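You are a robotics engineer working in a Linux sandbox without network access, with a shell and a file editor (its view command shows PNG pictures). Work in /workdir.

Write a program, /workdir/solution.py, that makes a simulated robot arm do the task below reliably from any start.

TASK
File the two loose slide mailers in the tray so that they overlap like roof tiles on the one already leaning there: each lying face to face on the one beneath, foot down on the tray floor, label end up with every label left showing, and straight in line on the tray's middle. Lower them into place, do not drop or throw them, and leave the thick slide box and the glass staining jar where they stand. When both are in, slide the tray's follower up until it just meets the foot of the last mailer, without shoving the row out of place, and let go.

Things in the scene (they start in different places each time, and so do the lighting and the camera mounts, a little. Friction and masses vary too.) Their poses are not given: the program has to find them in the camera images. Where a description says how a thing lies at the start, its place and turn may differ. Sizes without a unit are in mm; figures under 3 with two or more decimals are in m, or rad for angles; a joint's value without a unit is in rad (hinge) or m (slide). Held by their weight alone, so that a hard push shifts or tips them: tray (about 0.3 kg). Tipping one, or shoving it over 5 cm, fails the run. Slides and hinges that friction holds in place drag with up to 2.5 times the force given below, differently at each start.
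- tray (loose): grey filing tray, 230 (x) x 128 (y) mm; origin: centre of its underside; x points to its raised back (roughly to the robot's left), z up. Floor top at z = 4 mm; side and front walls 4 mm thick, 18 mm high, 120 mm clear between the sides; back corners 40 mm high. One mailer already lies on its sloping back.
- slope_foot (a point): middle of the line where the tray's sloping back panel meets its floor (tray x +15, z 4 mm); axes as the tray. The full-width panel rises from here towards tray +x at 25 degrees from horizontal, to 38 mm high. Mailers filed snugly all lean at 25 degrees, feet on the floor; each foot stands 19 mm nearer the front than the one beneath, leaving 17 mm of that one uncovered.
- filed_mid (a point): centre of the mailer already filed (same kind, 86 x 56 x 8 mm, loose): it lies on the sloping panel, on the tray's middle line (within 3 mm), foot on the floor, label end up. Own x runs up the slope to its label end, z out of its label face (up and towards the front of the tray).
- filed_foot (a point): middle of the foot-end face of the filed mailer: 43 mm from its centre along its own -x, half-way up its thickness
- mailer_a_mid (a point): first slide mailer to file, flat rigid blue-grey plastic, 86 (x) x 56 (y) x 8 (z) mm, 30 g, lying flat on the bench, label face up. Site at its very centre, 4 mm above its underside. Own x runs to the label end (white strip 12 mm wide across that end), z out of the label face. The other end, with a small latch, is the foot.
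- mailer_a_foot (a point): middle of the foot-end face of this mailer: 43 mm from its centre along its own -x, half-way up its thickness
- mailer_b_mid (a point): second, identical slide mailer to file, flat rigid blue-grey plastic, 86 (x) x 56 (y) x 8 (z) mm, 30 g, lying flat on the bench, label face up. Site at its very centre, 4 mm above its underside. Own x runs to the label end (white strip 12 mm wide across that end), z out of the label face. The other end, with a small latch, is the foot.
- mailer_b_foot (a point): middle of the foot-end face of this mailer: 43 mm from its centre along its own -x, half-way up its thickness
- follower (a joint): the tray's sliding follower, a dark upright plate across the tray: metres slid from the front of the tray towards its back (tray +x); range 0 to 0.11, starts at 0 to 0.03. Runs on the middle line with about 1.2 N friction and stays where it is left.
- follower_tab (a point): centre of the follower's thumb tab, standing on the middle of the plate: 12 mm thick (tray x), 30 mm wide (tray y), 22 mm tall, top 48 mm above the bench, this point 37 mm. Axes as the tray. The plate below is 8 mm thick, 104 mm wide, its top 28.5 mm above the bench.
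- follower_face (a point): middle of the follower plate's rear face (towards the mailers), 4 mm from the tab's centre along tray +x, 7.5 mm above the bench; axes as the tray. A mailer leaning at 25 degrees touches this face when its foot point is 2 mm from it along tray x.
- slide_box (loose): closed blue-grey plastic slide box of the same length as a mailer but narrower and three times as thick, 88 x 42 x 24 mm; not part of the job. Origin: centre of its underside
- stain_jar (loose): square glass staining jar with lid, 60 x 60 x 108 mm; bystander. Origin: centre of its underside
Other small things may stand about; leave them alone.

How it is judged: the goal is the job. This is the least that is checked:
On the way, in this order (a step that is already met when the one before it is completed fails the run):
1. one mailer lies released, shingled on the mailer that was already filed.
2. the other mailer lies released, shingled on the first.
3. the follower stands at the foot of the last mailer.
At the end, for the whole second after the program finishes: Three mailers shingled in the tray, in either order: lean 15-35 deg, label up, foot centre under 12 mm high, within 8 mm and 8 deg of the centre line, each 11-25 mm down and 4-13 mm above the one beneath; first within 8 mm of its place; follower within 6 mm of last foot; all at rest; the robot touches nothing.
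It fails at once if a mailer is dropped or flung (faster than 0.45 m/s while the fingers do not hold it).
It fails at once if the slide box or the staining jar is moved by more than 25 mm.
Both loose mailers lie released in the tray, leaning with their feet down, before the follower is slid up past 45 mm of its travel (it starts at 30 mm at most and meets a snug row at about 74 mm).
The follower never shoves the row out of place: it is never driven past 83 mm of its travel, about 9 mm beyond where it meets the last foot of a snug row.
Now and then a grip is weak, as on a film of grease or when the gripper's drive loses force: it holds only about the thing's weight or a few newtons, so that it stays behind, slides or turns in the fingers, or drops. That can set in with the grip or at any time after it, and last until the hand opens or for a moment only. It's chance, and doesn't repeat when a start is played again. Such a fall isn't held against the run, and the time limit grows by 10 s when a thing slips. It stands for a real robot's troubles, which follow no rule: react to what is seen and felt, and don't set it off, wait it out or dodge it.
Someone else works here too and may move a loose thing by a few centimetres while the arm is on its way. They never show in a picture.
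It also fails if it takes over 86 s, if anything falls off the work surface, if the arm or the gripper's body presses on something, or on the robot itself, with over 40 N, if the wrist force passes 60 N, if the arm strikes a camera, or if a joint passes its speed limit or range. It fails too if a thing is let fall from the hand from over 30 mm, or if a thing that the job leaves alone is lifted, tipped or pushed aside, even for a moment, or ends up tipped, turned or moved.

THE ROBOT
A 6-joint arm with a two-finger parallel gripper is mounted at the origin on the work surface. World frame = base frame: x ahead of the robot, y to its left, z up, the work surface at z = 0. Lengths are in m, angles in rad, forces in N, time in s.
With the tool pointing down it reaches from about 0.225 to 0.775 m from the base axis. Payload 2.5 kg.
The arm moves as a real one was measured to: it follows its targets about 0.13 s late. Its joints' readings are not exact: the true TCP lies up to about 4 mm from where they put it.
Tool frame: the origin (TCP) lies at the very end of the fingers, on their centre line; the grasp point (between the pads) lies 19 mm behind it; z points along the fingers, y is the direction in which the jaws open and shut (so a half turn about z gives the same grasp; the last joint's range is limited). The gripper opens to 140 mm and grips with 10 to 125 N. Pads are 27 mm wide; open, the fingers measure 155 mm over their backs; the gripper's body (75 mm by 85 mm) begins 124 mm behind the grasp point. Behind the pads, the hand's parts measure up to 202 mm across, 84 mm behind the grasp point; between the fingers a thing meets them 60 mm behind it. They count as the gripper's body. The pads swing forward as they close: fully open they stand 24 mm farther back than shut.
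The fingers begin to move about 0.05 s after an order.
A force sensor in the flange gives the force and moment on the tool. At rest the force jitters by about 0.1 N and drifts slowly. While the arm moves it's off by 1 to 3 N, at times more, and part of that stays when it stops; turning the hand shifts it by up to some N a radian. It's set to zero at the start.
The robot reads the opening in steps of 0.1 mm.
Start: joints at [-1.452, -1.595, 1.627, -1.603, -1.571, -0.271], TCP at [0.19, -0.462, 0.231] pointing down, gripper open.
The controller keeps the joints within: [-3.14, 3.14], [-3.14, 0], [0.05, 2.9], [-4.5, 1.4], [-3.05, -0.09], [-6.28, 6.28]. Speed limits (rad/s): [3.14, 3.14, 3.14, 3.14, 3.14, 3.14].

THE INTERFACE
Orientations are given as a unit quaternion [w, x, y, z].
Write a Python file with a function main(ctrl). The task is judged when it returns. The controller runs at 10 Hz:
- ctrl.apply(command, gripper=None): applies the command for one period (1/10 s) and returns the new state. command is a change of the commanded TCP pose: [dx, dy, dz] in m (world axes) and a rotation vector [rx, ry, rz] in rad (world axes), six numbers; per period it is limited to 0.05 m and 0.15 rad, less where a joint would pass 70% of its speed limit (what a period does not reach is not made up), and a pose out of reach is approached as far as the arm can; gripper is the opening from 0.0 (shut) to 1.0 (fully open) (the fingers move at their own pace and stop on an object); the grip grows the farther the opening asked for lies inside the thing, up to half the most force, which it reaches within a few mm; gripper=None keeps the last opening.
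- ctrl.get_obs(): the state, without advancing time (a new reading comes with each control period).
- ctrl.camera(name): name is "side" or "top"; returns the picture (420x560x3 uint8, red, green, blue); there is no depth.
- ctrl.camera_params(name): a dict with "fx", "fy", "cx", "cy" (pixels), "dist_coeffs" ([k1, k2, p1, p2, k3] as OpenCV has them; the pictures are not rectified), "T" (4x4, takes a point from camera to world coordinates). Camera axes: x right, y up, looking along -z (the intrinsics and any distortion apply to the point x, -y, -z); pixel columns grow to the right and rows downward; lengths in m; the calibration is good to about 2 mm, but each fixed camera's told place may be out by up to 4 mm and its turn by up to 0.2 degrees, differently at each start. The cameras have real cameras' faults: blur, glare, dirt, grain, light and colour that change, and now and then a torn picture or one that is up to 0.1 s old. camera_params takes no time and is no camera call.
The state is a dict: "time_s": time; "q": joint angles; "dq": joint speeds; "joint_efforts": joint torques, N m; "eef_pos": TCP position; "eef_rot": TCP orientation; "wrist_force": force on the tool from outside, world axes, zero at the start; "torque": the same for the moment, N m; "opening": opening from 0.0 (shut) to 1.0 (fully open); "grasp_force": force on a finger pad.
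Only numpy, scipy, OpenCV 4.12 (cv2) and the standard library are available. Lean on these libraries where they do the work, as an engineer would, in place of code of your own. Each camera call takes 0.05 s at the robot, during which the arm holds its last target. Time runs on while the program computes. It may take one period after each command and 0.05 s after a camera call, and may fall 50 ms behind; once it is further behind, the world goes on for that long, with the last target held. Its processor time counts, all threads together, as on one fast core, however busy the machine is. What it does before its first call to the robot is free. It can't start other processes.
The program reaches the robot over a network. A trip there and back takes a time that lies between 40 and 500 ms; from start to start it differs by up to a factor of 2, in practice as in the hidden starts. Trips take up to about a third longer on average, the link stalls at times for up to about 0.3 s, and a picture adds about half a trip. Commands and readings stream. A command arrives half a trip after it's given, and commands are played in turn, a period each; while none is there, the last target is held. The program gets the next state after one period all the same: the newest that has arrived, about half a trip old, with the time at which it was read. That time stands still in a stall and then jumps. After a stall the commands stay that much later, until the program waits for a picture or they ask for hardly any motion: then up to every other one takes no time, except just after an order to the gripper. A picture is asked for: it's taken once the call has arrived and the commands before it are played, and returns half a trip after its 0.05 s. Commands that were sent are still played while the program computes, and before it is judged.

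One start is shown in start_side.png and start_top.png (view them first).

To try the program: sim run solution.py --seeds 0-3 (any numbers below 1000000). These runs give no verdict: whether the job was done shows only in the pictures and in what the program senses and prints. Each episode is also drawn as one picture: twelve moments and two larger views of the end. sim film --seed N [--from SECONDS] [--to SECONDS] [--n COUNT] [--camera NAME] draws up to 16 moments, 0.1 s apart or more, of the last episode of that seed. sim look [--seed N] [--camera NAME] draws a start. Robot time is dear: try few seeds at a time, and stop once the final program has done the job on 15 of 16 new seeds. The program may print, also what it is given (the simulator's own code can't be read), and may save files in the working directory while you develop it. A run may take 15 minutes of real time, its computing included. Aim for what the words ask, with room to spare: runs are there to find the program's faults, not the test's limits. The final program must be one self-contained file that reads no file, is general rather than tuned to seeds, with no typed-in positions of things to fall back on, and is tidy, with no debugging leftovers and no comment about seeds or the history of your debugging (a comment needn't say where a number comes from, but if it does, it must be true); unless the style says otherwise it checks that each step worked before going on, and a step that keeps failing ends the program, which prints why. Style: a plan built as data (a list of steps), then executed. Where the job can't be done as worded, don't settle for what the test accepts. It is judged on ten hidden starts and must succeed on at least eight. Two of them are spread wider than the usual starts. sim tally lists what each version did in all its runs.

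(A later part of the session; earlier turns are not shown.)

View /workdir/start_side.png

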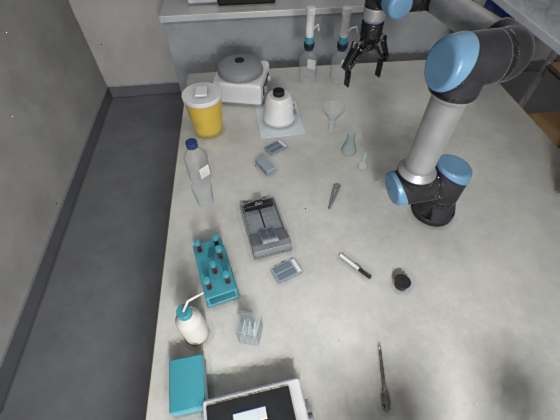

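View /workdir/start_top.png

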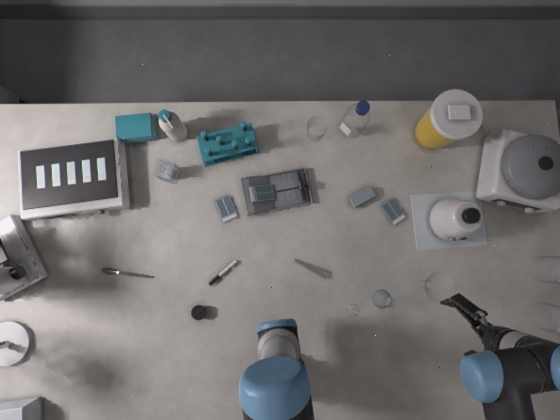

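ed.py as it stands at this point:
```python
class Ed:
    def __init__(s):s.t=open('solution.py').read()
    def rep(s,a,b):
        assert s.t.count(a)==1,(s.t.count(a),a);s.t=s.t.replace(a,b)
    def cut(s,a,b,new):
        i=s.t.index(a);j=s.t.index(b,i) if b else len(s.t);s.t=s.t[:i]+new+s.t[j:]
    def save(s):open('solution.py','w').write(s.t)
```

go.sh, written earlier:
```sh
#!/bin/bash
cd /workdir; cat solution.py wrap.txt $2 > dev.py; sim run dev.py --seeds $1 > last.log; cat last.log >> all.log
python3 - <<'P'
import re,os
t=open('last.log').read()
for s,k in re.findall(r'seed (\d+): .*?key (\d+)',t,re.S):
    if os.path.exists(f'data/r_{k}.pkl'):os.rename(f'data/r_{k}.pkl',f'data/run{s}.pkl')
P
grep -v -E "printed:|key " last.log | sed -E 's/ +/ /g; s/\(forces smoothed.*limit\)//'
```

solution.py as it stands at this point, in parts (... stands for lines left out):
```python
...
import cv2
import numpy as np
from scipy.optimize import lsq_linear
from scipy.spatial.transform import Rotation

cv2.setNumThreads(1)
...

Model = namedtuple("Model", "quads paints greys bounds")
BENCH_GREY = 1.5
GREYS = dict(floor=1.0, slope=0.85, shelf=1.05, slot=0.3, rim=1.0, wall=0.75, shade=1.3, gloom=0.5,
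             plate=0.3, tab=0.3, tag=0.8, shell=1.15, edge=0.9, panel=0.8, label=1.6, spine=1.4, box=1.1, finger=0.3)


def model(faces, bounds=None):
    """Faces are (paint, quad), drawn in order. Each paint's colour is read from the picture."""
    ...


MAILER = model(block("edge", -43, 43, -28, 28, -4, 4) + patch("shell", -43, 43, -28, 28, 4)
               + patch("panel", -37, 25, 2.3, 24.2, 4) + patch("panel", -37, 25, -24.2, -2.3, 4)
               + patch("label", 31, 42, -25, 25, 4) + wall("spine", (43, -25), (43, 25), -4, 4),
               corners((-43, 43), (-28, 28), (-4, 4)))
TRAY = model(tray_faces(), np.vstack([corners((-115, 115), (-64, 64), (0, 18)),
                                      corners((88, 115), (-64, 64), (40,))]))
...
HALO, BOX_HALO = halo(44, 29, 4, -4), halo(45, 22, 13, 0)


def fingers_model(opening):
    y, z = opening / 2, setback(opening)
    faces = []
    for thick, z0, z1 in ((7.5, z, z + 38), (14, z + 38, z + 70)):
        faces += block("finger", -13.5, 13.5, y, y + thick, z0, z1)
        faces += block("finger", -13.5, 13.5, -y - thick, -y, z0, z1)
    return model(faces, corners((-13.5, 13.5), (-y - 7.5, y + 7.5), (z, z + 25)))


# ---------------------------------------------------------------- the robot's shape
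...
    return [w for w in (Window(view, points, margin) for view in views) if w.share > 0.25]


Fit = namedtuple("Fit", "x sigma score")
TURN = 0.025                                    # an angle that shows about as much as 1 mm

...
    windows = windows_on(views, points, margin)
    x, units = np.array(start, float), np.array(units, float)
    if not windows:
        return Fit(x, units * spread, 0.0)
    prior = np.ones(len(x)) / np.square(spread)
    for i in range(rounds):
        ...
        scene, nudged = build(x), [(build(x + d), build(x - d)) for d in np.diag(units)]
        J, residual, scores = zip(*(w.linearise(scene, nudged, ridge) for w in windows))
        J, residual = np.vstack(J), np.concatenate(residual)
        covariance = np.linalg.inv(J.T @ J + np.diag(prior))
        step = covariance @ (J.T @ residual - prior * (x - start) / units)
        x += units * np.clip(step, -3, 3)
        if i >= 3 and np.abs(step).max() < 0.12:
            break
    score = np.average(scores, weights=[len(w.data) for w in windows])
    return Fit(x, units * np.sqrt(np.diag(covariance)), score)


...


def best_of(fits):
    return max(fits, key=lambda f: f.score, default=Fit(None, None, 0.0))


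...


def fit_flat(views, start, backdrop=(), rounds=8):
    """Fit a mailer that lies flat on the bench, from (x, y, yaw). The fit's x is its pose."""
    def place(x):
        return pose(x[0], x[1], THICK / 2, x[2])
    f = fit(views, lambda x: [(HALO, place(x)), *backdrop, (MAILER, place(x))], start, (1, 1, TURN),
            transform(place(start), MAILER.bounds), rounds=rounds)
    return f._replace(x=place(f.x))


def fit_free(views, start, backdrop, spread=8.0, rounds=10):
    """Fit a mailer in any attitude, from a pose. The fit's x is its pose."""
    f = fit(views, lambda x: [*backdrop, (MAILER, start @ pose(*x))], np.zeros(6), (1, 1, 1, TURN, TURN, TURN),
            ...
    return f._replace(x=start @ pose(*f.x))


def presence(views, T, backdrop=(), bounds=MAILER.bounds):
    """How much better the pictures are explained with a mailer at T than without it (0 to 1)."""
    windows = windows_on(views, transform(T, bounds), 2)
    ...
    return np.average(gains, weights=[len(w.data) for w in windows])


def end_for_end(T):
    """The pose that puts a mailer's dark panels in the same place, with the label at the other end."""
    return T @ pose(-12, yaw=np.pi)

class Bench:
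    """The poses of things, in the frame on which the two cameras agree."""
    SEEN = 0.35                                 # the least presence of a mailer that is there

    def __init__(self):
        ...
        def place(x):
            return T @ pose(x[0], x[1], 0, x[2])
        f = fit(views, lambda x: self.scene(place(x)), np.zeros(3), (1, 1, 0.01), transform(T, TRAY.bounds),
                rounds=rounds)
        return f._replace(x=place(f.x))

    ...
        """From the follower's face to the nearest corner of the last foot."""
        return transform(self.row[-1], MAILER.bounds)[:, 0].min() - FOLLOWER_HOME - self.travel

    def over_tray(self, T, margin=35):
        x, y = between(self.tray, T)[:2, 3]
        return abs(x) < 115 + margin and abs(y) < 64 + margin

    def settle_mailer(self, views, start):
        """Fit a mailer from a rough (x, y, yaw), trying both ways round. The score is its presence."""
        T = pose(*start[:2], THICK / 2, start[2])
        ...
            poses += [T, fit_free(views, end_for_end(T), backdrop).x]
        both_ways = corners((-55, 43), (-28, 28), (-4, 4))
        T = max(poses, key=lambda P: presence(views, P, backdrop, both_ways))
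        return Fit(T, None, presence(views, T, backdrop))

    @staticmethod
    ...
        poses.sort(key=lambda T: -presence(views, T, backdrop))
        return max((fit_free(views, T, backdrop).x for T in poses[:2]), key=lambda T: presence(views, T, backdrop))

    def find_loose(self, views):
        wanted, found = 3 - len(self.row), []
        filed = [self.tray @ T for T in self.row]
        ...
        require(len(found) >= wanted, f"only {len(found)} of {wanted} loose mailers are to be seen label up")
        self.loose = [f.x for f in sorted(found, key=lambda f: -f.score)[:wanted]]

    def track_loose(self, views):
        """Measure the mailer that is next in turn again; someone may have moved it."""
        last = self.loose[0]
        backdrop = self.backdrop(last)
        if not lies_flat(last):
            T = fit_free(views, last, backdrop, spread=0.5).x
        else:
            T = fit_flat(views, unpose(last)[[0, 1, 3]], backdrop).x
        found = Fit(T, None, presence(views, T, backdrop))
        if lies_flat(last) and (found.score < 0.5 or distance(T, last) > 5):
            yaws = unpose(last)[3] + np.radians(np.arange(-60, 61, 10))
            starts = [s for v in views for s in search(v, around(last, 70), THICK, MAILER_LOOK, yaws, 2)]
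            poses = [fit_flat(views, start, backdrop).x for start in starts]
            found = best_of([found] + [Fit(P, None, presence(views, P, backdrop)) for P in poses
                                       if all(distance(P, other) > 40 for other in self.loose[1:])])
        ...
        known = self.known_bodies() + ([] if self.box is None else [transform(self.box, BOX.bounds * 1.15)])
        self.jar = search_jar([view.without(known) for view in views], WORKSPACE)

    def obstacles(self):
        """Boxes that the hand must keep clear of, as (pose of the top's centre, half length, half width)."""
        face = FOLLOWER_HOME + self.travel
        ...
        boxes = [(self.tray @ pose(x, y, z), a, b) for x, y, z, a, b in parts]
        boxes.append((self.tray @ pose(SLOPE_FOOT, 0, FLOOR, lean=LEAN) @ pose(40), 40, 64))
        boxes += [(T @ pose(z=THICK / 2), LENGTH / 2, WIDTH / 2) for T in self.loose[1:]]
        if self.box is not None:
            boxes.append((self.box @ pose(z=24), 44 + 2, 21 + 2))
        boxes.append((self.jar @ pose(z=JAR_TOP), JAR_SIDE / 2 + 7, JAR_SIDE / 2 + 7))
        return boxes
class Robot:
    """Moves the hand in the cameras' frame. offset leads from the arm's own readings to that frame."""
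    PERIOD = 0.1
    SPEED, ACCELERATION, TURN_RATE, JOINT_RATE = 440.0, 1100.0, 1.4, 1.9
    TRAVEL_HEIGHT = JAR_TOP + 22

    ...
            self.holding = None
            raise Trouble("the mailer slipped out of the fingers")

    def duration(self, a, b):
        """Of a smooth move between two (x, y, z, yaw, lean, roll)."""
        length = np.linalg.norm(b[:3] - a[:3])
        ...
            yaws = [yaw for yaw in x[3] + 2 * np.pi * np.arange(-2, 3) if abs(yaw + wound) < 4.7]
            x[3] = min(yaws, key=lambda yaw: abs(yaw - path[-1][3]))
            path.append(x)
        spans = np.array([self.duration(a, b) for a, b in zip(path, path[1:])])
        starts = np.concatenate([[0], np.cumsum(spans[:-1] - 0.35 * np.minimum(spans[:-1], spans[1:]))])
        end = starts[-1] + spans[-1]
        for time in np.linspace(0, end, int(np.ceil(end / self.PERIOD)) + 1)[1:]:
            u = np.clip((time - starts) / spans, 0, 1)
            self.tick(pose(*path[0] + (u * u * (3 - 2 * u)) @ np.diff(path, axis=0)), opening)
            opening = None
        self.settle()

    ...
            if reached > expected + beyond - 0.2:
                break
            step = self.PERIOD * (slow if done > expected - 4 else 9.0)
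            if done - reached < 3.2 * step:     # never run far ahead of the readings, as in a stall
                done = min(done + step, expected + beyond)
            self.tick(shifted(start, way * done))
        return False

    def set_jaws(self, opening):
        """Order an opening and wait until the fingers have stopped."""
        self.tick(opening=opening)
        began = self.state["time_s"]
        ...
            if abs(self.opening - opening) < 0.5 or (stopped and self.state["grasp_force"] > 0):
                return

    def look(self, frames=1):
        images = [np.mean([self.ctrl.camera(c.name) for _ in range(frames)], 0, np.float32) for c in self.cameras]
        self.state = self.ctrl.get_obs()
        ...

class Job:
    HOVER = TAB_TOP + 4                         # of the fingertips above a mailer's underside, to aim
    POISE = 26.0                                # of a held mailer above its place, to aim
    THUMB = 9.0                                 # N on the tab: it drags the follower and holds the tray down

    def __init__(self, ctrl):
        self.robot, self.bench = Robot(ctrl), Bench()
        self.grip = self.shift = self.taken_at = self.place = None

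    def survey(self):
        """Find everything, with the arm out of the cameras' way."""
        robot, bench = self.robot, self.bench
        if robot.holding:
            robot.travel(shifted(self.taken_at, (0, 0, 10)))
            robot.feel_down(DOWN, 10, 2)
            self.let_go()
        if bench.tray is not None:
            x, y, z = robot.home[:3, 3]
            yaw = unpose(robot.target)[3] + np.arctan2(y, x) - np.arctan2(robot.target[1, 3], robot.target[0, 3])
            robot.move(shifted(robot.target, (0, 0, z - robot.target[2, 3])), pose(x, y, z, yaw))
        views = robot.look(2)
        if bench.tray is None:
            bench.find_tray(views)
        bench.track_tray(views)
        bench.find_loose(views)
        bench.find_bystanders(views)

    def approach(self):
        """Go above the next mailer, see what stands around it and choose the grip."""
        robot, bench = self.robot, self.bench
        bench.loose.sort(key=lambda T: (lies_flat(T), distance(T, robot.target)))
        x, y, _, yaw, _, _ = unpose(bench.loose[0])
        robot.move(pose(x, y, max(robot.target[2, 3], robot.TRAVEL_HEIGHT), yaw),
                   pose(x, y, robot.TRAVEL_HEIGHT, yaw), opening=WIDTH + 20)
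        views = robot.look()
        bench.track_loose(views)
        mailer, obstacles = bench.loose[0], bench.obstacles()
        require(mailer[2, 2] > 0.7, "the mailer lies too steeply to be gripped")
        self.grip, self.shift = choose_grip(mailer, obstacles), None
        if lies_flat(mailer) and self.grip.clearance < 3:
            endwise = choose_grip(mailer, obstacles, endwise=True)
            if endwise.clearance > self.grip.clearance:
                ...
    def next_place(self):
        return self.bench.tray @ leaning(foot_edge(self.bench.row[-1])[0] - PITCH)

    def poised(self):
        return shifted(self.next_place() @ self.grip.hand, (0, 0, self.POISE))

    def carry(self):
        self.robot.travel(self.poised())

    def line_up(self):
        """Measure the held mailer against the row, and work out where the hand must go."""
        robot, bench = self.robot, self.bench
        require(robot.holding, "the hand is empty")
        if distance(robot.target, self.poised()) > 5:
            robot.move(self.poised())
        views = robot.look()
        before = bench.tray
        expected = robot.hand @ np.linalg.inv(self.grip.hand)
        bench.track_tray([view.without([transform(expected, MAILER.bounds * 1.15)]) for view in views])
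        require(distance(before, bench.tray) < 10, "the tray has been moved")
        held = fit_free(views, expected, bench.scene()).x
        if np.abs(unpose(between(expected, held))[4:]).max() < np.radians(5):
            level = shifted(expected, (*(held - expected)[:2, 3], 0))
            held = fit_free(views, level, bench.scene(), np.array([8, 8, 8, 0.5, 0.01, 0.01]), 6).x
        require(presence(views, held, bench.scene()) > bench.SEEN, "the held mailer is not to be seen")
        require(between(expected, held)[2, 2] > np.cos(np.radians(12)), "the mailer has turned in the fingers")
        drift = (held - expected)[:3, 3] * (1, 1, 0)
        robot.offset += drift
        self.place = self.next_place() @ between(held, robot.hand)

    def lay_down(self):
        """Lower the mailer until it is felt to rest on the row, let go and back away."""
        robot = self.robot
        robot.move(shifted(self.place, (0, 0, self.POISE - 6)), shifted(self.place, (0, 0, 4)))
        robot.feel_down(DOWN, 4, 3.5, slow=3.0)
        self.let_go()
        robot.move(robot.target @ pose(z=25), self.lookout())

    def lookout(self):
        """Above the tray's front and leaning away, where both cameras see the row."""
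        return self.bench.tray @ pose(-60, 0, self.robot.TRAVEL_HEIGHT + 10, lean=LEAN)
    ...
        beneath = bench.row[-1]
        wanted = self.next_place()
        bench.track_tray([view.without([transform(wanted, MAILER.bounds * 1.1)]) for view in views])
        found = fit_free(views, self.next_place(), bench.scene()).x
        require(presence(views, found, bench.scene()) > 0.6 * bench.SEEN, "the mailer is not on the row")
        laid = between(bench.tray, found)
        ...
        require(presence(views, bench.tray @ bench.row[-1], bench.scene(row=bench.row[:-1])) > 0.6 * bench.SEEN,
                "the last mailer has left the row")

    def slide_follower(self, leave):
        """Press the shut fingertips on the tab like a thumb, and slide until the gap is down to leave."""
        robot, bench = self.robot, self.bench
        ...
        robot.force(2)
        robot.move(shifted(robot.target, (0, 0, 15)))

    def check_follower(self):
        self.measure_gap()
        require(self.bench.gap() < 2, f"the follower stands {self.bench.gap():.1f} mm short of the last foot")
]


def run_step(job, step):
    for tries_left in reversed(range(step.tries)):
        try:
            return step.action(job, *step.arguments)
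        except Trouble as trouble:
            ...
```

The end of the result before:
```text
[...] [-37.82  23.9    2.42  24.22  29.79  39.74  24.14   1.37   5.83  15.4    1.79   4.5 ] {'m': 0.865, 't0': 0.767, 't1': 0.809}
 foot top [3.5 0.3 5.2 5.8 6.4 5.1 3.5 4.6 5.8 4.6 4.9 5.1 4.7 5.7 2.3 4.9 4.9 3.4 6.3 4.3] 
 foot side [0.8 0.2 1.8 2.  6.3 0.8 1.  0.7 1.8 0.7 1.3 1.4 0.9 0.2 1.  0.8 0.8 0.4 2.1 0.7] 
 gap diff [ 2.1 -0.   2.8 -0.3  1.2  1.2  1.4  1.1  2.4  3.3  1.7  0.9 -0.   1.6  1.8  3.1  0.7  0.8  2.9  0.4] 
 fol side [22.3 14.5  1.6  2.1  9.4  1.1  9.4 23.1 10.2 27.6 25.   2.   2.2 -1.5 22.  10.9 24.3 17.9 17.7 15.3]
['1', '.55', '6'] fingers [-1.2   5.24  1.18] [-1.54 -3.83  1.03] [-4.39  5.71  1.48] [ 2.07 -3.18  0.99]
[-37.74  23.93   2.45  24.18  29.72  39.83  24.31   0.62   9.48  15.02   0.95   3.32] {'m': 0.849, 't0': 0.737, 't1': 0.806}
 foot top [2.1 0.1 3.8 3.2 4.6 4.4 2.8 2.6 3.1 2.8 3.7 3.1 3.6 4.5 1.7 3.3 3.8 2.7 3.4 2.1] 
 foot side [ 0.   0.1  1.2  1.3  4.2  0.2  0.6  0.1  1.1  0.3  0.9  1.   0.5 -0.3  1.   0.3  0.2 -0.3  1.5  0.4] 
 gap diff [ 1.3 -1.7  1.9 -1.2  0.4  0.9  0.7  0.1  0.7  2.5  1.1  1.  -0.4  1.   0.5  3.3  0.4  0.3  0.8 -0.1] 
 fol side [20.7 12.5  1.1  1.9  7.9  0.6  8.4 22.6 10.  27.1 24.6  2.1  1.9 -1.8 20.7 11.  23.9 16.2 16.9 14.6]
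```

```bash
cd /workdir; python3 - <<'E'
from ed import *
e=Ed()
e.cut('               + patch("panel", -37, 25, 2.3','               corners((-43, 43)','''               + patch("panel", -37.5, 24.3, 2.3, 24.2, 4) + patch("panel", -37.5, 24.3, -24.2, -2.3, 4)
               + patch("label", 30, 41, -24.5, 24.5, 4) + wall("spine", (43, -24.5), (43, 24.5), -2.5, 4)
               + wall("print", (43, -15), (43, 15), -2.5, 1.5),
''')
e.cut('GREYS = dict','\n\ndef model','''GREYS = dict(floor=1.0, slope=0.85, shelf=1.05, slot=0.3, rim=1.0, wall=0.75, shade=1.3, gloom=0.5,
             plate=0.3, tab=0.3, tag=0.8, shell=1.15, edge=0.9, panel=0.8, label=1.6, spine=1.5, print=1.1,
             box=1.1, finger=0.3)
''')
e.cut('def fingers_model','    return model(faces, corners((-13.5','''def fingers_model(opening):
    """The dark fingers look about 1 mm leaner all round than they are."""
    y, z = opening / 2, setback(opening)
    faces = []
    for back, z0, z1 in ((6.5, z + 1, z + 38), (13, z + 38, z + 70)):
        faces += block("finger", -12.5, 12.5, y + 1, y + back, z0, z1)
        faces += block("finger", -12.5, 12.5, -y - back, -y - 1, z0, z1)
''')
e.rep('from scipy.spatial.tr','from scipy.spatial import ConvexHull\nfrom scipy.spatial.tr')
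e.cut('def presence','def end_for_end','''class Witness:
    """Judges mailer poses near a given one against the same pixels."""

    def __init__(self, views, near, backdrop, slack=0.0):
        points = corners((-43 - slack, 43 + slack), (-28, 28), (-4, 4))
        self.windows, self.backdrop = windows_on(views, transform(near, points), 2), backdrop
        self.empty = self.misfits(shifted(near, (500, 0, 0)))

    def misfits(self, T):
        return np.array([w.misfit([*self.backdrop, (MAILER, T)]) for w in self.windows])

    def __call__(self, T):
        """How much better the pictures are explained with a mailer at T than without it (up to 1)."""
        if not self.windows:
            return 0.0
        return np.average(1 - self.misfits(T) / self.empty, weights=[len(w.data) for w in self.windows])


def presence(views, T, backdrop):
    return Witness(views, T, backdrop)(T)


def fit_near(views, expected, backdrop, spread):
    """Fit a mailer of about known attitude. Its stripes can mislead, so first scan along it."""
    ahead = pose(yaw=unpose(expected)[3])[:3, 0]
    start = max((shifted(expected, ahead * d) for d in range(-10, 11, 2)), key=Witness(views, expected, backdrop, 8))
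    return fit_free(views, start, backdrop, spread)


def resting(x, y, yaw, boxes):
    """The pose in which a mailer would rest there, on the bench or on the tops of the boxes."""
    T = pose(x, y, 0, yaw)
    underside = corners(np.linspace(-43, 43, 26), np.linspace(-28, 28, 17), (-THICK / 2,))
    for _ in range(2):
        points = transform(T, underside) * (1, 1, 0)
        for top, a, b in boxes:
            height = (top[:3, 3] - points * (1, 1, 0)) @ top[:3, 2] / top[2, 2]
            local = transform(np.linalg.inv(top), np.column_stack([points[:, :2], height]))
            points[:, 2] = np.maximum(points[:, 2], height * np.all(np.abs(local[:, :2]) <= (a, b), axis=1))
        planes = ConvexHull(np.vstack([points, (x, y, -50)])).equations
        planes = planes[planes[:, 2] > 0.1]
        heights = -(planes[:, 3] + planes[:, :2] @ (x, y)) / planes[:, 2]
        normal = planes[heights.argmin(), :3] @ pose(yaw=yaw)[:3, :3]
        T = pose(x, y, heights.min() + THICK / 2 / normal[2], yaw,
                 np.arctan2(-normal[0], normal[2]), -np.arcsin(normal[1]))
    return T


''')
e.cut('def fit_free','class Witness','''# Prior deviations of a mailer's (x, y, z, yaw, lean, roll), in steps of 1 mm or TURN.
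HELD = np.array([8, 8, 0.3, 0.5, 0.01, 0.01])
RESTING = np.array([8, 8, 0.3, 8, 0.4, 0.4])
FREE = np.full(6, 8.0)


def fit_free(views, start, backdrop, spread):
    """The pose of a mailer in any attitude, fitted from a start pose."""
    f = fit(views, lambda x: [*backdrop, (MAILER, pose(*x))], unpose(start), (1, 1, 1, TURN, TURN, TURN),
            transform(start, MAILER.bounds), spread)
    return pose(*f.x)


''')
e.rep('''Fit a mailer that lies flat on the bench, from (x, y, yaw). The fit's x is its pose.''','The pose of a mailer that lies flat on the bench, fitted from a rough (x, y, yaw).')
e.rep('''rounds=rounds)
    return f._replace(x=place(f.x))''','''rounds=rounds)
    return place(f.x)''')
e.cut('    def settle_mailer','    def track_loose','''    def catch_mailer(self, views, eye, start):
        """Fit a mailer from a rough (x, y, yaw) seen from eye, either way round. The score is its presence."""
        T = pose(*start[:2], THICK / 2, start[2])
        backdrop = self.backdrop(T)
        if self.over_tray(T, 60):
            poses = [self.catch_fallen(views, eye, P, backdrop) for P in (T, end_for_end(T))]
        else:
            T = fit_flat(views, start, backdrop, 5)
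            poses = [T, fit_flat(views, unpose(end_for_end(T))[[0, 1, 3]], backdrop, 5)]
        T = max(poses, key=Witness(views, poses[0], backdrop, 12))
        return Fit(T, presence(views, T, backdrop))

    def catch_fallen(self, views, eye, flat, backdrop):
        """A mailer by the tray may lie on any part of it, and so anywhere along the camera's ray."""
        boxes = self.tray_boxes() + [(self.tray @ T @ pose(z=THICK / 2), LENGTH / 2, WIDTH / 2) for T in self.row]
        ray, yaw = eye - flat[:3, 3], unpose(flat)[3]
        rises = np.linspace(0, 36, 2 + int(9 * np.linalg.norm(ray[:2]) / ray[2]))
        poses = [resting(*(flat @ pose(along))[:2, 3] + ray[:2] * rise / ray[2], yaw, boxes)
                 for rise in rises for along in (-4, 0, 4)]
        T = max(poses, key=Witness(views, poses[len(poses) // 2], backdrop, 12))
        for _ in range(2):
            T = resting(*unpose(fit_free(views, T, backdrop, RESTING))[[0, 1, 3]], boxes)
        return T if lies_flat(T) else fit_free(views, T, backdrop, RESTING)

    def find_loose(self, views):
        wanted, found = 3 - len(self.row), []

        def sightings():
            for T in self.loose:
                backdrop = self.backdrop(T)
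                T = fit_flat(views, unpose(T)[[0, 1, 3]], backdrop) if lies_flat(T) else T
                if presence(views, T, backdrop) > self.SEEN:
                    yield self.catch_mailer(views, T[:3, 3] + (0, 0, 1000), unpose(T)[[0, 1, 3]])
            for view in views:
                starts = search(view, WORKSPACE, THICK, MAILER_LOOK, np.radians(np.arange(0, 360, 12)), 6)
                for start in sorted(starts, key=lambda s: self.over_tray(pose(*s[:2]), 0)):
                    if all(distance(pose(*start[:2]), f.x) > 25 for f in found):
                        yield self.catch_mailer(views, view.camera.T[:3, 3], start)

        for sighting in sightings():
            if sighting.score > self.SEEN:
                same = [f for f in found if distance(f.x, sighting.x) < 25]
                found = [f for f in found if distance(f.x, sighting.x) >= 25] + [best_of([sighting, *same])]
            if sum(f.score > self.SURE for f in found) >= wanted:
                break
        require(len(found) >= wanted, f"only {len(found)} of {wanted} loose mailers are to be seen label up")
        self.loose = [f.x for f in sorted(found, key=lambda f: -f.score)[:wanted]]

''')
e.rep('''    SEEN = 0.35                                 # the least presence of a mailer that is there''','''    SEEN, SURE = 0.35, 0.5                      # a mailer's presence if it may be there, and if it is''')
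e.rep('fit_free(views, last, backdrop, spread=0.5).x','fit_free(views, last, backdrop, HELD)')
e.rep('unpose(last)[[0, 1, 3]], backdrop).x','unpose(last)[[0, 1, 3]], backdrop)');e.rep('backdrop).x for start in starts','backdrop) for start in starts')
e.rep('(found.score < 0.5 or distance(T, last)','(found.score < self.SURE or distance(T, last)')
e.t=e.t.replace('"x sigma score"','"x score"').replace('Fit(x, units * spread, 0.0)','Fit(x, 0.0)').replace('Fit(x, units * np.sqrt(np.diag(covariance)), score)','Fit(x, score)').replace('Fit(None, None, 0.0)','Fit(None, 0.0)').replace(', None, presence',', presence')
e.cut('        covariance = np','        x += units','        step = np.linalg.solve(J.T @ J + np.diag(prior), J.T @ residual - prior * (x - start) / units)\n')
e.rep('def over_tray(self, T, margin=35)','def over_tray(self, T, margin)')
e.cut('    def obstacles','        if self.box is not None:\n            boxes','''    def tray_boxes(self):
        """The tray's parts, each as (pose of its top's centre, half length, half width)."""
        face = FOLLOWER_HOME + self.travel
        parts = [(0, 0, FLOOR, 115, 64), (0, 62, 18, 115, 2), (0, -62, 18, 115, 2), (-113, 0, 18, 2, 64),
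                 (101, 0, 39, 14, 64), (face - 4, 0, 28.5, 4, 52), (face - 4, 0, TAB_TOP, 6, 15)]
        slope = (self.tray @ pose(SLOPE_FOOT, 0, FLOOR, lean=LEAN) @ pose(40), 40, 64)
        return [(self.tray @ pose(x, y, z), a, b) for x, y, z, a, b in parts] + [slope]

    def obstacles(self):
        """Boxes that the hand must keep clear of while it takes the next mailer."""
        boxes = self.tray_boxes() + [(T @ pose(z=THICK / 2), LENGTH / 2, WIDTH / 2) for T in self.loose[1:]]
''')
# motion profile
e.rep('SPEED, ACCELERATION, TURN_RATE, JOINT_RATE = 440.0, 1100.0, 1.4, 1.9','SPEED, TURN_RATE, JOINT_RATE = 440.0, 1.4, 1.8\n    RAMP = 0.45                                 # seconds to full speed')
e.cut('    def duration','    def move','''    def timing(self, a, b):
        """Duration and ramp time of a move between two (x, y, z, yaw, lean, roll)."""
        swing = np.arctan2(b[1], b[0]) - np.arctan2(a[1], a[0])
        cruise = max(np.linalg.norm(b[:3] - a[:3]) / self.SPEED, np.linalg.norm(b[3:] - a[3:]) / self.TURN_RATE,
                     abs(b[3] - a[3] - swing) / self.JOINT_RATE, 1e-4)
        ramp = min(self.RAMP, np.sqrt(cruise * self.RAMP))
        return max(cruise, ramp) + ramp, ramp

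''')
e.cut('        spans = np.array([self.duration','            opening = None','''        spans, ramps = np.transpose([self.timing(a, b) for a, b in zip(path, path[1:])])
        starts = np.concatenate([[0], np.cumsum(spans[:-1] - 0.7 * np.minimum(ramps[:-1], ramps[1:]))])
        end = starts[-1] + spans[-1]
        for time in np.linspace(0, end, int(np.ceil(end / self.PERIOD)) + 1)[1:]:
            t = np.clip(time - starts, 0, spans)
            done = t ** 2 - (t - ramps).clip(0) ** 2 - (t - spans + ramps).clip(0) ** 2
            done /= 2 * ramps * (spans - ramps)
            self.tick(pose(*path[0] + done @ np.diff(path, axis=0)), opening)
''')
e.rep('''            if done - reached < 3.2 * step:     #''','''            if done - reached < 1 + 1.5 * step:     #''')
e.cut('        """Order an opening','        began =','''        """Ease the jaws to an opening and wait until the fingers have stopped."""
        for part in np.linspace(self.opening, opening, 2 + int(abs(opening - self.opening) / 8))[1:]:
            self.tick(opening=part)
''')
e.rep('''    POISE = 26.0                                # of a held mailer above its place, to aim''','''    POISE = np.array([-22, 0, TAB_TOP + 4])     # of a held mailer from its place, along the tray's axes''')
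e.cut('    def survey','    def approach','''    def survey(self):
        """Find everything, while the arm is still out of the cameras' way."""
        views = self.robot.look(2)
        self.bench.find_tray(views)
        self.bench.track_tray(views)
        self.bench.find_loose(views)
        self.bench.find_bystanders(views)

    def put_back(self):
        """If a mailer is still in the hand, set it down where it was taken."""
        if self.robot.holding:
            self.robot.travel(shifted(self.taken_at, (0, 0, 30)))
            self.robot.feel_down(DOWN, 30, 2)
            self.let_go()

    def find_again(self):
        """Find the loose mailers anew: from above the tray, or else with the arm swung aside."""
        robot, bench = self.robot, self.bench
        robot.travel(self.lookout())
        try:
            views = robot.look()
            bench.track_tray(views)
            bench.find_loose(views, bench.SURE)
        except Trouble:
            x, y, z = robot.home[:3, 3]
            robot.move(shifted(robot.target, (0, 0, z - robot.target[2, 3])), pose(x, y, z, unpose(robot.target)[3]))
            views = robot.look(2)
            bench.track_tray(views)
            bench.find_loose(views)

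''')
e.rep('def find_loose(self, views):','def find_loose(self, views, least=SEEN):');e.rep('if sighting.score > self.SEEN:','if sighting.score > least:')
e.cut('    def poised','    def lookout','''    def carry(self):
        self.robot.travel(shifted(self.next_place() @ self.grip.hand, self.bench.tray[:3, :3] @ self.POISE))

    def line_up(self):
        """Measure the held mailer against the row, and work out where the hand must go."""
        robot, bench = self.robot, self.bench
        views = robot.look()
        expected = robot.hand @ np.linalg.inv(self.grip.hand)
        behind = [view.without([transform(expected, MAILER.bounds * 1.15)]) for view in views]
        bench.track_tray(behind)
        held = fit_near(views, expected, bench.scene(), HELD)
        witness = Witness(views, held, bench.scene())
        turned = fit_free(views, held, bench.scene(), FREE)
        if witness(turned) > witness(held) + 0.12:
            held = turned
        robot.tick()
        require(robot.holding and witness(held) > 0.7 * bench.SEEN, "the mailer is not to be seen in the hand")
        require(between(expected, held)[2, 2] > np.cos(np.radians(20)), "the mailer has turned in the fingers")
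        robot.offset[:2] += (held - expected)[:2, 3] / 2    # the rest is put down to the grip
        self.place = self.next_place() @ between(held, robot.hand)

    def lay_down(self):
        """Lower the mailer until it is felt to rest on the row, let go and back away."""
        robot = self.robot
        robot.move(shifted(self.place, (0, 0, 40)), shifted(self.place, (0, 0, 4)))
        self.bench.loose[0] = self.next_place()
        robot.feel_down(DOWN, 4, 3.5, slow=3.0)
        self.let_go()
        robot.move(robot.target @ pose(z=25), self.lookout())

''')
e.rep('found = fit_free(views, self.next_place(), bench.scene()).x','found = bench.loose[0] = fit_near(views, self.next_place(), bench.scene(), FREE)')
e.cut('    def slide_follower','    def check_follower','''    def press_tab(self):
        """Set the shut fingertips on the follower's tab, like a thumb."""
        robot, bench = self.robot, self.bench

        def over_tab(height):
            return bench.tray @ pose(FOLLOWER_HOME + bench.travel - 4, 0, TAB_TOP + height)
        robot.move(over_tab(10), opening=0)
        before = bench.tray
        bench.track_tray(robot.look())
        require(distance(before, bench.tray) < 5, "the tray has been moved")
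        robot.move(over_tab(4))
        self.unloaded = robot.force()
        require(robot.feel_down(DOWN, 4, 6), "the fingers did not meet the tab")

    def slide(self, leave):
        """Drag the follower until the gap is down to leave, keeping up the pressure on the tab."""
        robot = self.robot
        start, way, depth = robot.target, max(self.bench.gap() - leave, 0), 0.0
        wait = 4 if robot.state["wrist_force"][2] - self.unloaded < self.THUMB / 2 or way > 15 else 0
        for u in np.concatenate([np.zeros(wait), np.linspace(0, 1, 5 + int(way / 3.5))[1:], np.ones(3)]):
            before = robot.state
            robot.tick(start @ pose(way * u * u * (3 - 2 * u), 0, -depth))
            if robot.state["time_s"] > before["time_s"]:
                lack = self.THUMB + self.unloaded - robot.state["wrist_force"][2]
                depth = np.clip(depth + 0.016 * lack, -1, 1.3)
        self.bench.travel += way

    def sight_follower(self):
        """See how far the follower has really come."""
        bench = self.bench
        views, expected = self.robot.look(), bench.travel
        bench.track_tray(views)
        bench.track_follower(views, expected + np.arange(-24, 9, 4))
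        require(abs(bench.travel - expected) < 6, "the fingers slipped on the tab")

''')
e.rep('self.taken_at = self.place = None','self.taken_at = self.place = self.unloaded = None')
e.cut('CLOSING =','\n\ndef run_step','''REFILING = [Step(Job.put_back), Step(Job.find_again)]
CLOSING = [Step(Job.measure_gap, tries=2), Step(Job.press_tab), Step(Job.slide, arguments=(6.0,)),
           Step(Job.sight_follower), Step(Job.slide, arguments=(0.0,)), Step(Job.check_follower)]
PLAN = [
    Stage("look around", [Step(Job.survey)], [], 3),
    Stage("file the first mailer", FILING, REFILING, 4),
    Stage("file the second mailer", FILING, REFILING, 4),
    Stage("close up the follower", CLOSING, [], 3),
]
''')
e.save()
w=open('wrap.txt').read()
w=w.replace("in ('track_tray', 'line_up', 'inspect'):","in ('track_tray',):").replace("def look(self","""_fn = fit_near
def fit_near(v, E, bd, sp):
    T = _fn(v, E, bd, sp); _note(f'near{_u(between(E, T))} P{_pres(v, T, bd):.2f}'); return T
def look(self""")
open('wrap.txt','w').write(w)
E
./go.sh 1-4
```

```text
seed 1: ran (56.44 s, 2.06 s of it while the program computed)
 peaks : {'wrist_N': 11.14, 'joint_speed': 0.53}
 0.4 survey: tray[626.5 -7.1 107.9] foot[15.52 0.09] fol 14.0 [ 596.5 -354.8 4. -95.5 -0. 0. ] [ 547.8 362.7 4. -129.2 -0. 0. ] | ower[14.]@0.85 tray[0.1 0.4 0.1]@0.79
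 3.7 approach: moved 1.0 open 76.0 dx 0 clear 73.7 shift None | P0.66
 4.8 aim: moved 0.2 open 76.0 dx 0 clear 73.7 shift None | P0.68 gers[-4.6 5.2]@0.91
 8.6 take: off[-4.57 5.17 -2.88] | feel True -2.9 jaw 53.5/41N
 12.2 carry: |
 12.6 line_up: off[-4.32 4.05 -2.88] | tray[-0.1 -0.5 0.3]@0.77 near[-2.1 0.2 0.9 -0.7 0. -0.3] P0.73
 16.4 lay_down: | feel True -1.1 jaw 67.9/0N
 16.7 inspect: feet [15.52 -4.01] y [-0.36 0.36] yaw 0.2 fol 14.0 gap 78.5 | tray[ 0.1 0.6 -0.2]@0.77 near[-0.5 0.3 0.4 0.3 -0.3 0.1] P0.69 P0.69
 19.6 approach: moved 0.4 open 76.0 dx 0 clear 80.8 shift None | P0.59
 20.7 aim: moved 0.4 open 76.0 dx 0 clear 80.8 shift None | P0.54 gers[ 1.4 -3.8]@0.82
 25.3 take: off[-2.91 0.25 -2.54] | feel True +0.3 jaw 56.0/1N
 25.6 s, carry: the mailer slipped out of the fingers
 25.6 carry: |
 28.6 find_again: | tray[ 0.1 -0. 0. ]@0.79
 31.5 approach: moved 0.3 open 76.0 dx 0 clear 81.0 shift None | P0.60
 32.6 aim: moved 0.5 open 76.0 dx 0 clear 81.0 shift None | P0.51 gers[0.1 0.3]@0.83
 37.0 take: off[-2.81 0.55 -2.6 ] | feel True -0.1 jaw 53.5/41N
 40.2 carry: |
 40.7 line_up: off[-3.41 2.01 -2.6 ] | tray[ 0. -0.1 0.1]@0.79 near[ 2.7 0.3 -1.6 -0.8 0. -0.4] P0.74
 44.6 lay_down: | feel True -0.4 jaw 67.9/0N
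 44.9 inspect: feet [ 15.52 -4.01 -23.43] y [-0.36 0.36 0.79] yaw 0.3 fol 14.0 gap 59.0 | tray[-0. 0.1 -0.1]@0.78 near[-0.7 0.9 0.1 -0.1 -0.2 0.5] P0.67 P0.67
 45.7 measure_gap: feet [ 15.52 -4.01 -23.54] y [-0.36 0.36 0.79] yaw 0.1 fol 12.4 gap 60.6 | tray[0.1 0. 0. ]@0.81 ower[12.4]@0.84 P0.68
 49.3 press_tab: | tray[ 0. -0.1 0. ]@0.82 feel True +0.0
 52.1 sight_follower: | tray[-0. -0.1 0.1]@0.82 ower[65.9]@0.78
 54.9 check_follower: feet [ 15.52 -4.01 -23.33] y [-0.36 0.36 0.56] yaw 0.0 fol 74.7 gap -1.4 | tray[ 0.3 0.1 -0.1]@0.82 ower[74.7]@0.79 P0.64
 Done: three mailers are shingled, and the follower is -1.4 mm from the last foot.
seed 2: ran (44.08 s, 2.38 s of it while the program computed)
 peaks : {'wrist_N': 10.7, 'joint_speed': 0.4}; upsets: ['mailer_a was moved 19 mm at 3.8 s']
 0.4 survey: tray[620. -46.1 73.7] foot[15.56 0.38] fol 1.7 [ 572.4 -364. 4. -23.3 -0. 0. ] [ 446. -263.9 4. 62.6 -0. 0. ] | ower[1.7]@0.81 tray[-0.8 -0.2 -0. ]@0.81
 4.5 approach: moved 18.8 open 76.0 dx 0 clear 48.9 shift None | P0.74 P0.35 P0.27 P0.86 P0.21
 5.8 aim: moved 0.1 open 76.0 dx 0 clear 48.9 shift None | P0.86 gers[4.5 5. ]@0.93
 9.7 take: off[ 4.53 5.03 -2.4 ] | feel True -2.4 jaw 53.5/41N
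 11.9 carry: |
 12.4 line_up: off[ 4.55 5.74 -2.4 ] | tray[0.2 0.2 0.1]@0.78 near[ 1.3 0.4 -0.4 0.3 0. 0.2] P0.70
 16.3 lay_down: | feel True -0.8 jaw 67.9/0N
 16.5 inspect: feet [15.56 -5.39] y [0.9 0.52] yaw 0.3 fol 1.7 gap 89.3 | tray[-0.4 -0.2 -0.1]@0.80 near[-1.1 0.7 1.3 0.3 -1.3 -0.8] P0.72 P0.72
 19.1 approach: moved 0.6 open 76.0 dx 0 clear 137.8 shift None | P0.74
 20.2 aim: moved 0.2 open 76.0 dx 0 clear 137.8 shift None | P0.81 gers[-0.1 -0.7]@0.95
 24.5 take: off[ 4.46 4.99 -2.72] | feel True -0.3 jaw 53.5/41N
 27.3 carry: |
 27.9 line_up: off[ 4.22 4.52 -2.72] | tray[0.5 0.1 0. ]@0.80 near[-1. 0.2 0.4 -0.2 -0. -0.1] P0.66
 31.6 lay_down: | feel True -0.9 jaw 67.9/0N
 31.9 inspect: feet [ 15.56 -5.39 -25.28] y [0.9 0.52 0.47] yaw 0.3 fol 1.7 gap 69.5 | tray[-0.2 -0.1 -0. ]@0.80 near[ 0.7 0.8 1.1 -0.5 -3.7 0.6] P0.68 P0.68
 32.8 measure_gap: feet [ 15.56 -5.39 -25.36] y [0.9 0.52 0.28] yaw 0.3 fol 1.9 gap 69.2 | tray[0.4 0. 0.1]@0.79 ower[1.9]@0.83 P0.63
 36.7 press_tab: | tray[ 0.1 -0. 0. ]@0.78 feel True +0.3
 39.8 sight_follower: | tray[ 0.1 0.2 -0.1]@0.80 ower[63.3]@0.79
 42.6 check_follower: feet [ 15.56 -5.39 -24.06] y [0.9 0.52 0.5 ] yaw 0.2 fol 70.9 gap 1.5 | tray[ 0.4 -0.2 0.1]@0.77 ower[70.9]@0.76 P0.61
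 Done: three mailers are shingled, and the follower is 1.5 mm from the last foot.
seed 3: ran (54.92 s, 2.55 s of it while the program computed)
 peaks : {'wrist_N': 11.41, 'joint_speed': 0.41}; upsets: ['mailer_a was moved 25 mm at 28.3 s']
 0.5 survey: tray[ 545.1 -104.4 93.2] foot[16.26 -0.29] fol 3.2 [ 512. -368. 4. 15.6 -0. 0. ] [538.5 339.1 4. 116.2 -0. 0. ] | ower[3.2]@0.83 tray[0. 0.2 0. ]@0.82
 4.0 approach: moved 0.2 open 76.0 dx 0 clear 44.1 shift None | P0.78
 5.2 aim: moved 1.1 open 76.0 dx 0 clear 44.1 shift None | P0.78 gers[-2.8 -1.4]@0.95
 9.3 take: off[-2.85 -1.42 -2.46] | feel True -2.5 jaw 55.7/4N
 9.7 s, carry: the mailer slipped out of the fingers
 9.7 carry: |
 12.0 find_again: | tray[-0.1 0. 0. ]@0.82
 14.3 approach: moved 0.8 open 76.0 dx 0 clear 45.2 shift None | P0.80
 15.5 aim: moved 0.8 open 76.0 dx 0 clear 45.2 shift None | P0.82 gers[-0.4 -3. ]@0.96
 19.9 take: off[-3.23 -4.41 -2.48] | feel True -0.0 jaw 53.5/41N
 22.5 carry: |
 23.0 line_up: off[-2.99 -2.8 -2.48] | tray[ 0.6 0. -0.1]@0.83 near[ 2.8 -0.7 -1.4 -0.5 0. -0.2] P0.67
 26.9 lay_down: | feel True -0.9 jaw 67.9/0N
 27.2 inspect: feet [16.26 -3.59] y [-0.07 -0.09] yaw -1.1 fol 3.2 gap 89.2 | tray[-0.6 0.1 0.1]@0.83 near[ 3.7 -0. 2.1 -1. -1.8 -1. ] P0.65 P0.65
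 29.7 approach: moved 24.9 open 76.0 dx 0 clear 94.8 shift None | P0.41 P0.78 P0.14
 30.9 aim: moved 0.3 open 76.0 dx 0 clear 94.8 shift None | P0.80 gers[ 2.6 -0.1]@0.94
 35.3 take: off[-0.35 -2.91 -2.55] | feel True -0.1 jaw 53.5/41N
 38.0 carry: |
 38.6 line_up: off[-1.48 -2.25 -2.55] | tray[ 1.1 0. -0.1]@0.81 near[ 1.3 2.2 -0.7 0.4 -0. 0.2] P0.66
 42.4 lay_down: | feel True -0.8 jaw 67.9/0N
 42.6 inspect: feet [ 16.26 -3.59 -22.57] y [-0.07 -0.09 0.24] yaw 0.3 fol 3.2 gap 70.6 | tray[-0.5 -0. 0.1]@0.81 near[ 3.1 0.4 2.1 0.1 -3. 1. ] P0.73 P0.73
 43.5 measure_gap: feet [ 16.26 -3.59 -23.12] y [-0.07 -0.09 0.18] yaw 0.4 fol 2.1 gap 71.2 | tray[ 0.5 0.1 -0.1]@0.79 ower[2.1]@0.84 P0.66
 47.3 press_tab: | tray[ 0.5 -0.1 -0.1]@0.80 feel True +0.2
 50.5 sight_follower: | tray[ 0.2 -0.3 0.2]@0.78 ower[65.]@0.78
 53.4 check_follower: feet [ 16.26 -3.59 -23.22] y [-0.07 -0.09 0.39] yaw -0.2 fol 73.1 gap 0.2 | tray[ 0.3 0.2 -0.1]@0.78 ower[73.1]@0.78 P0.55
 Done: three mailers are shingled, and the follower is 0.2 mm from the last foot.
seed 4: ran (47.27 s, 2.0 s of it while the program computed)
 peaks : {'wrist_N': 11.75, 'joint_speed': 0.55}
 0.4 survey: tray[600.2 75.9 73.2] foot[24.35 -1.09] fol 14.0 [ 422.8 -285.2 4. -110.4 -0. 0. ] [ 459.7 277.5 4. -114.2 -0. 0. ] | ower[14.]@0.78 tray[0.1 0.2 0. ]@0.70
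 3.6 approach: moved 0.4 open 76.0 dx 0 clear 138.7 shift None | P0.78
 4.9 aim: moved 1.5 open 76.0 dx 0 clear 138.7 shift None | P0.80 gers[-1.7 4.2]@0.91
 8.8 take: off[-1.72 4.15 -2.39] | feel True -2.4 jaw 53.5/41N
 12.7 carry: |
 13.2 line_up: off[-2.66 2.26 -2.39] | tray[1.8 0. 0. ]@0.69 near[-3.8 0.7 1.6 0.4 0. 0.2] P0.69
 17.6 lay_down: | feel True +0.5 jaw 67.9/0N
 17.8 inspect: feet [24.35 3.98] y [-0.66 -0.09] yaw -0.3 fol 14.0 gap 86.5 | tray[-0.6 0. 0.1]@0.72 near[-1.4 -0. 0.2 -0.6 -1.4 0.7] P0.66 P0.66
 21.3 approach: moved 0.3 open 76.0 dx 0 clear 66.1 shift None | P0.80
 22.4 aim: moved 0.1 open 76.0 dx 0 clear 66.1 shift None | P0.79 gers[ 0.1 -4.9]@0.86
 26.8 take: off[-2.53 -2.67 -2.27] | feel True +0.1 jaw 53.5/41N
 30.6 carry: |
 31.1 line_up: off[-2.84 -0.1 -2.27] | tray[ 1.2 0.1 -0.1]@0.72 near[ 4.3 2.1 -1.9 0.6 0. 0.3] P0.67
 35.0 lay_down: | feel True -0.8 jaw 67.9/0N
 35.2 inspect: feet [ 24.35 3.98 -15.61] y [-0.66 -0.09 0.38] yaw -0.3 fol 14.0 gap 66.9 | tray[-1.2 -0.1 0. ]@0.72 near[-0.8 0.3 -0. -0.7 -2.4 -0.2] P0.68 P0.68
 36.2 measure_gap: feet [ 24.35 3.98 -15.67] y [-0.66 -0.09 0.39] yaw -0.5 fol 12.5 gap 68.3 | tray[0.3 0. 0. ]@0.74 ower[12.5]@0.79 P0.69
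 40.0 press_tab: | tray[ 0.8 -0.1 0. ]@0.74 feel True -0.0
 43.0 sight_follower: | tray[ 0.3 -0.1 -0.2]@0.67 ower[72.6]@0.62
 45.8 check_follower: feet [ 24.35 3.98 -15.37] y [-0.66 -0.09 0.66] yaw -0.1 fol 80.5 gap 0.6 | tray[0.5 0.2 0.1]@0.71 ower[80.5]@0.68 P0.64
 Done: three mailers are shingled, and the follower is 0.6 mm from the last foot.
seed 1 drawn, picture: /workdir/pics/film_29_1.png
seed 2 drawn, picture: /workdir/pics/film_29_2.png
seed 3 drawn, picture: /workdir/pics/film_29_3.png
seed 4 drawn, picture: /workdir/pics/film_29_4.png
4 run
```

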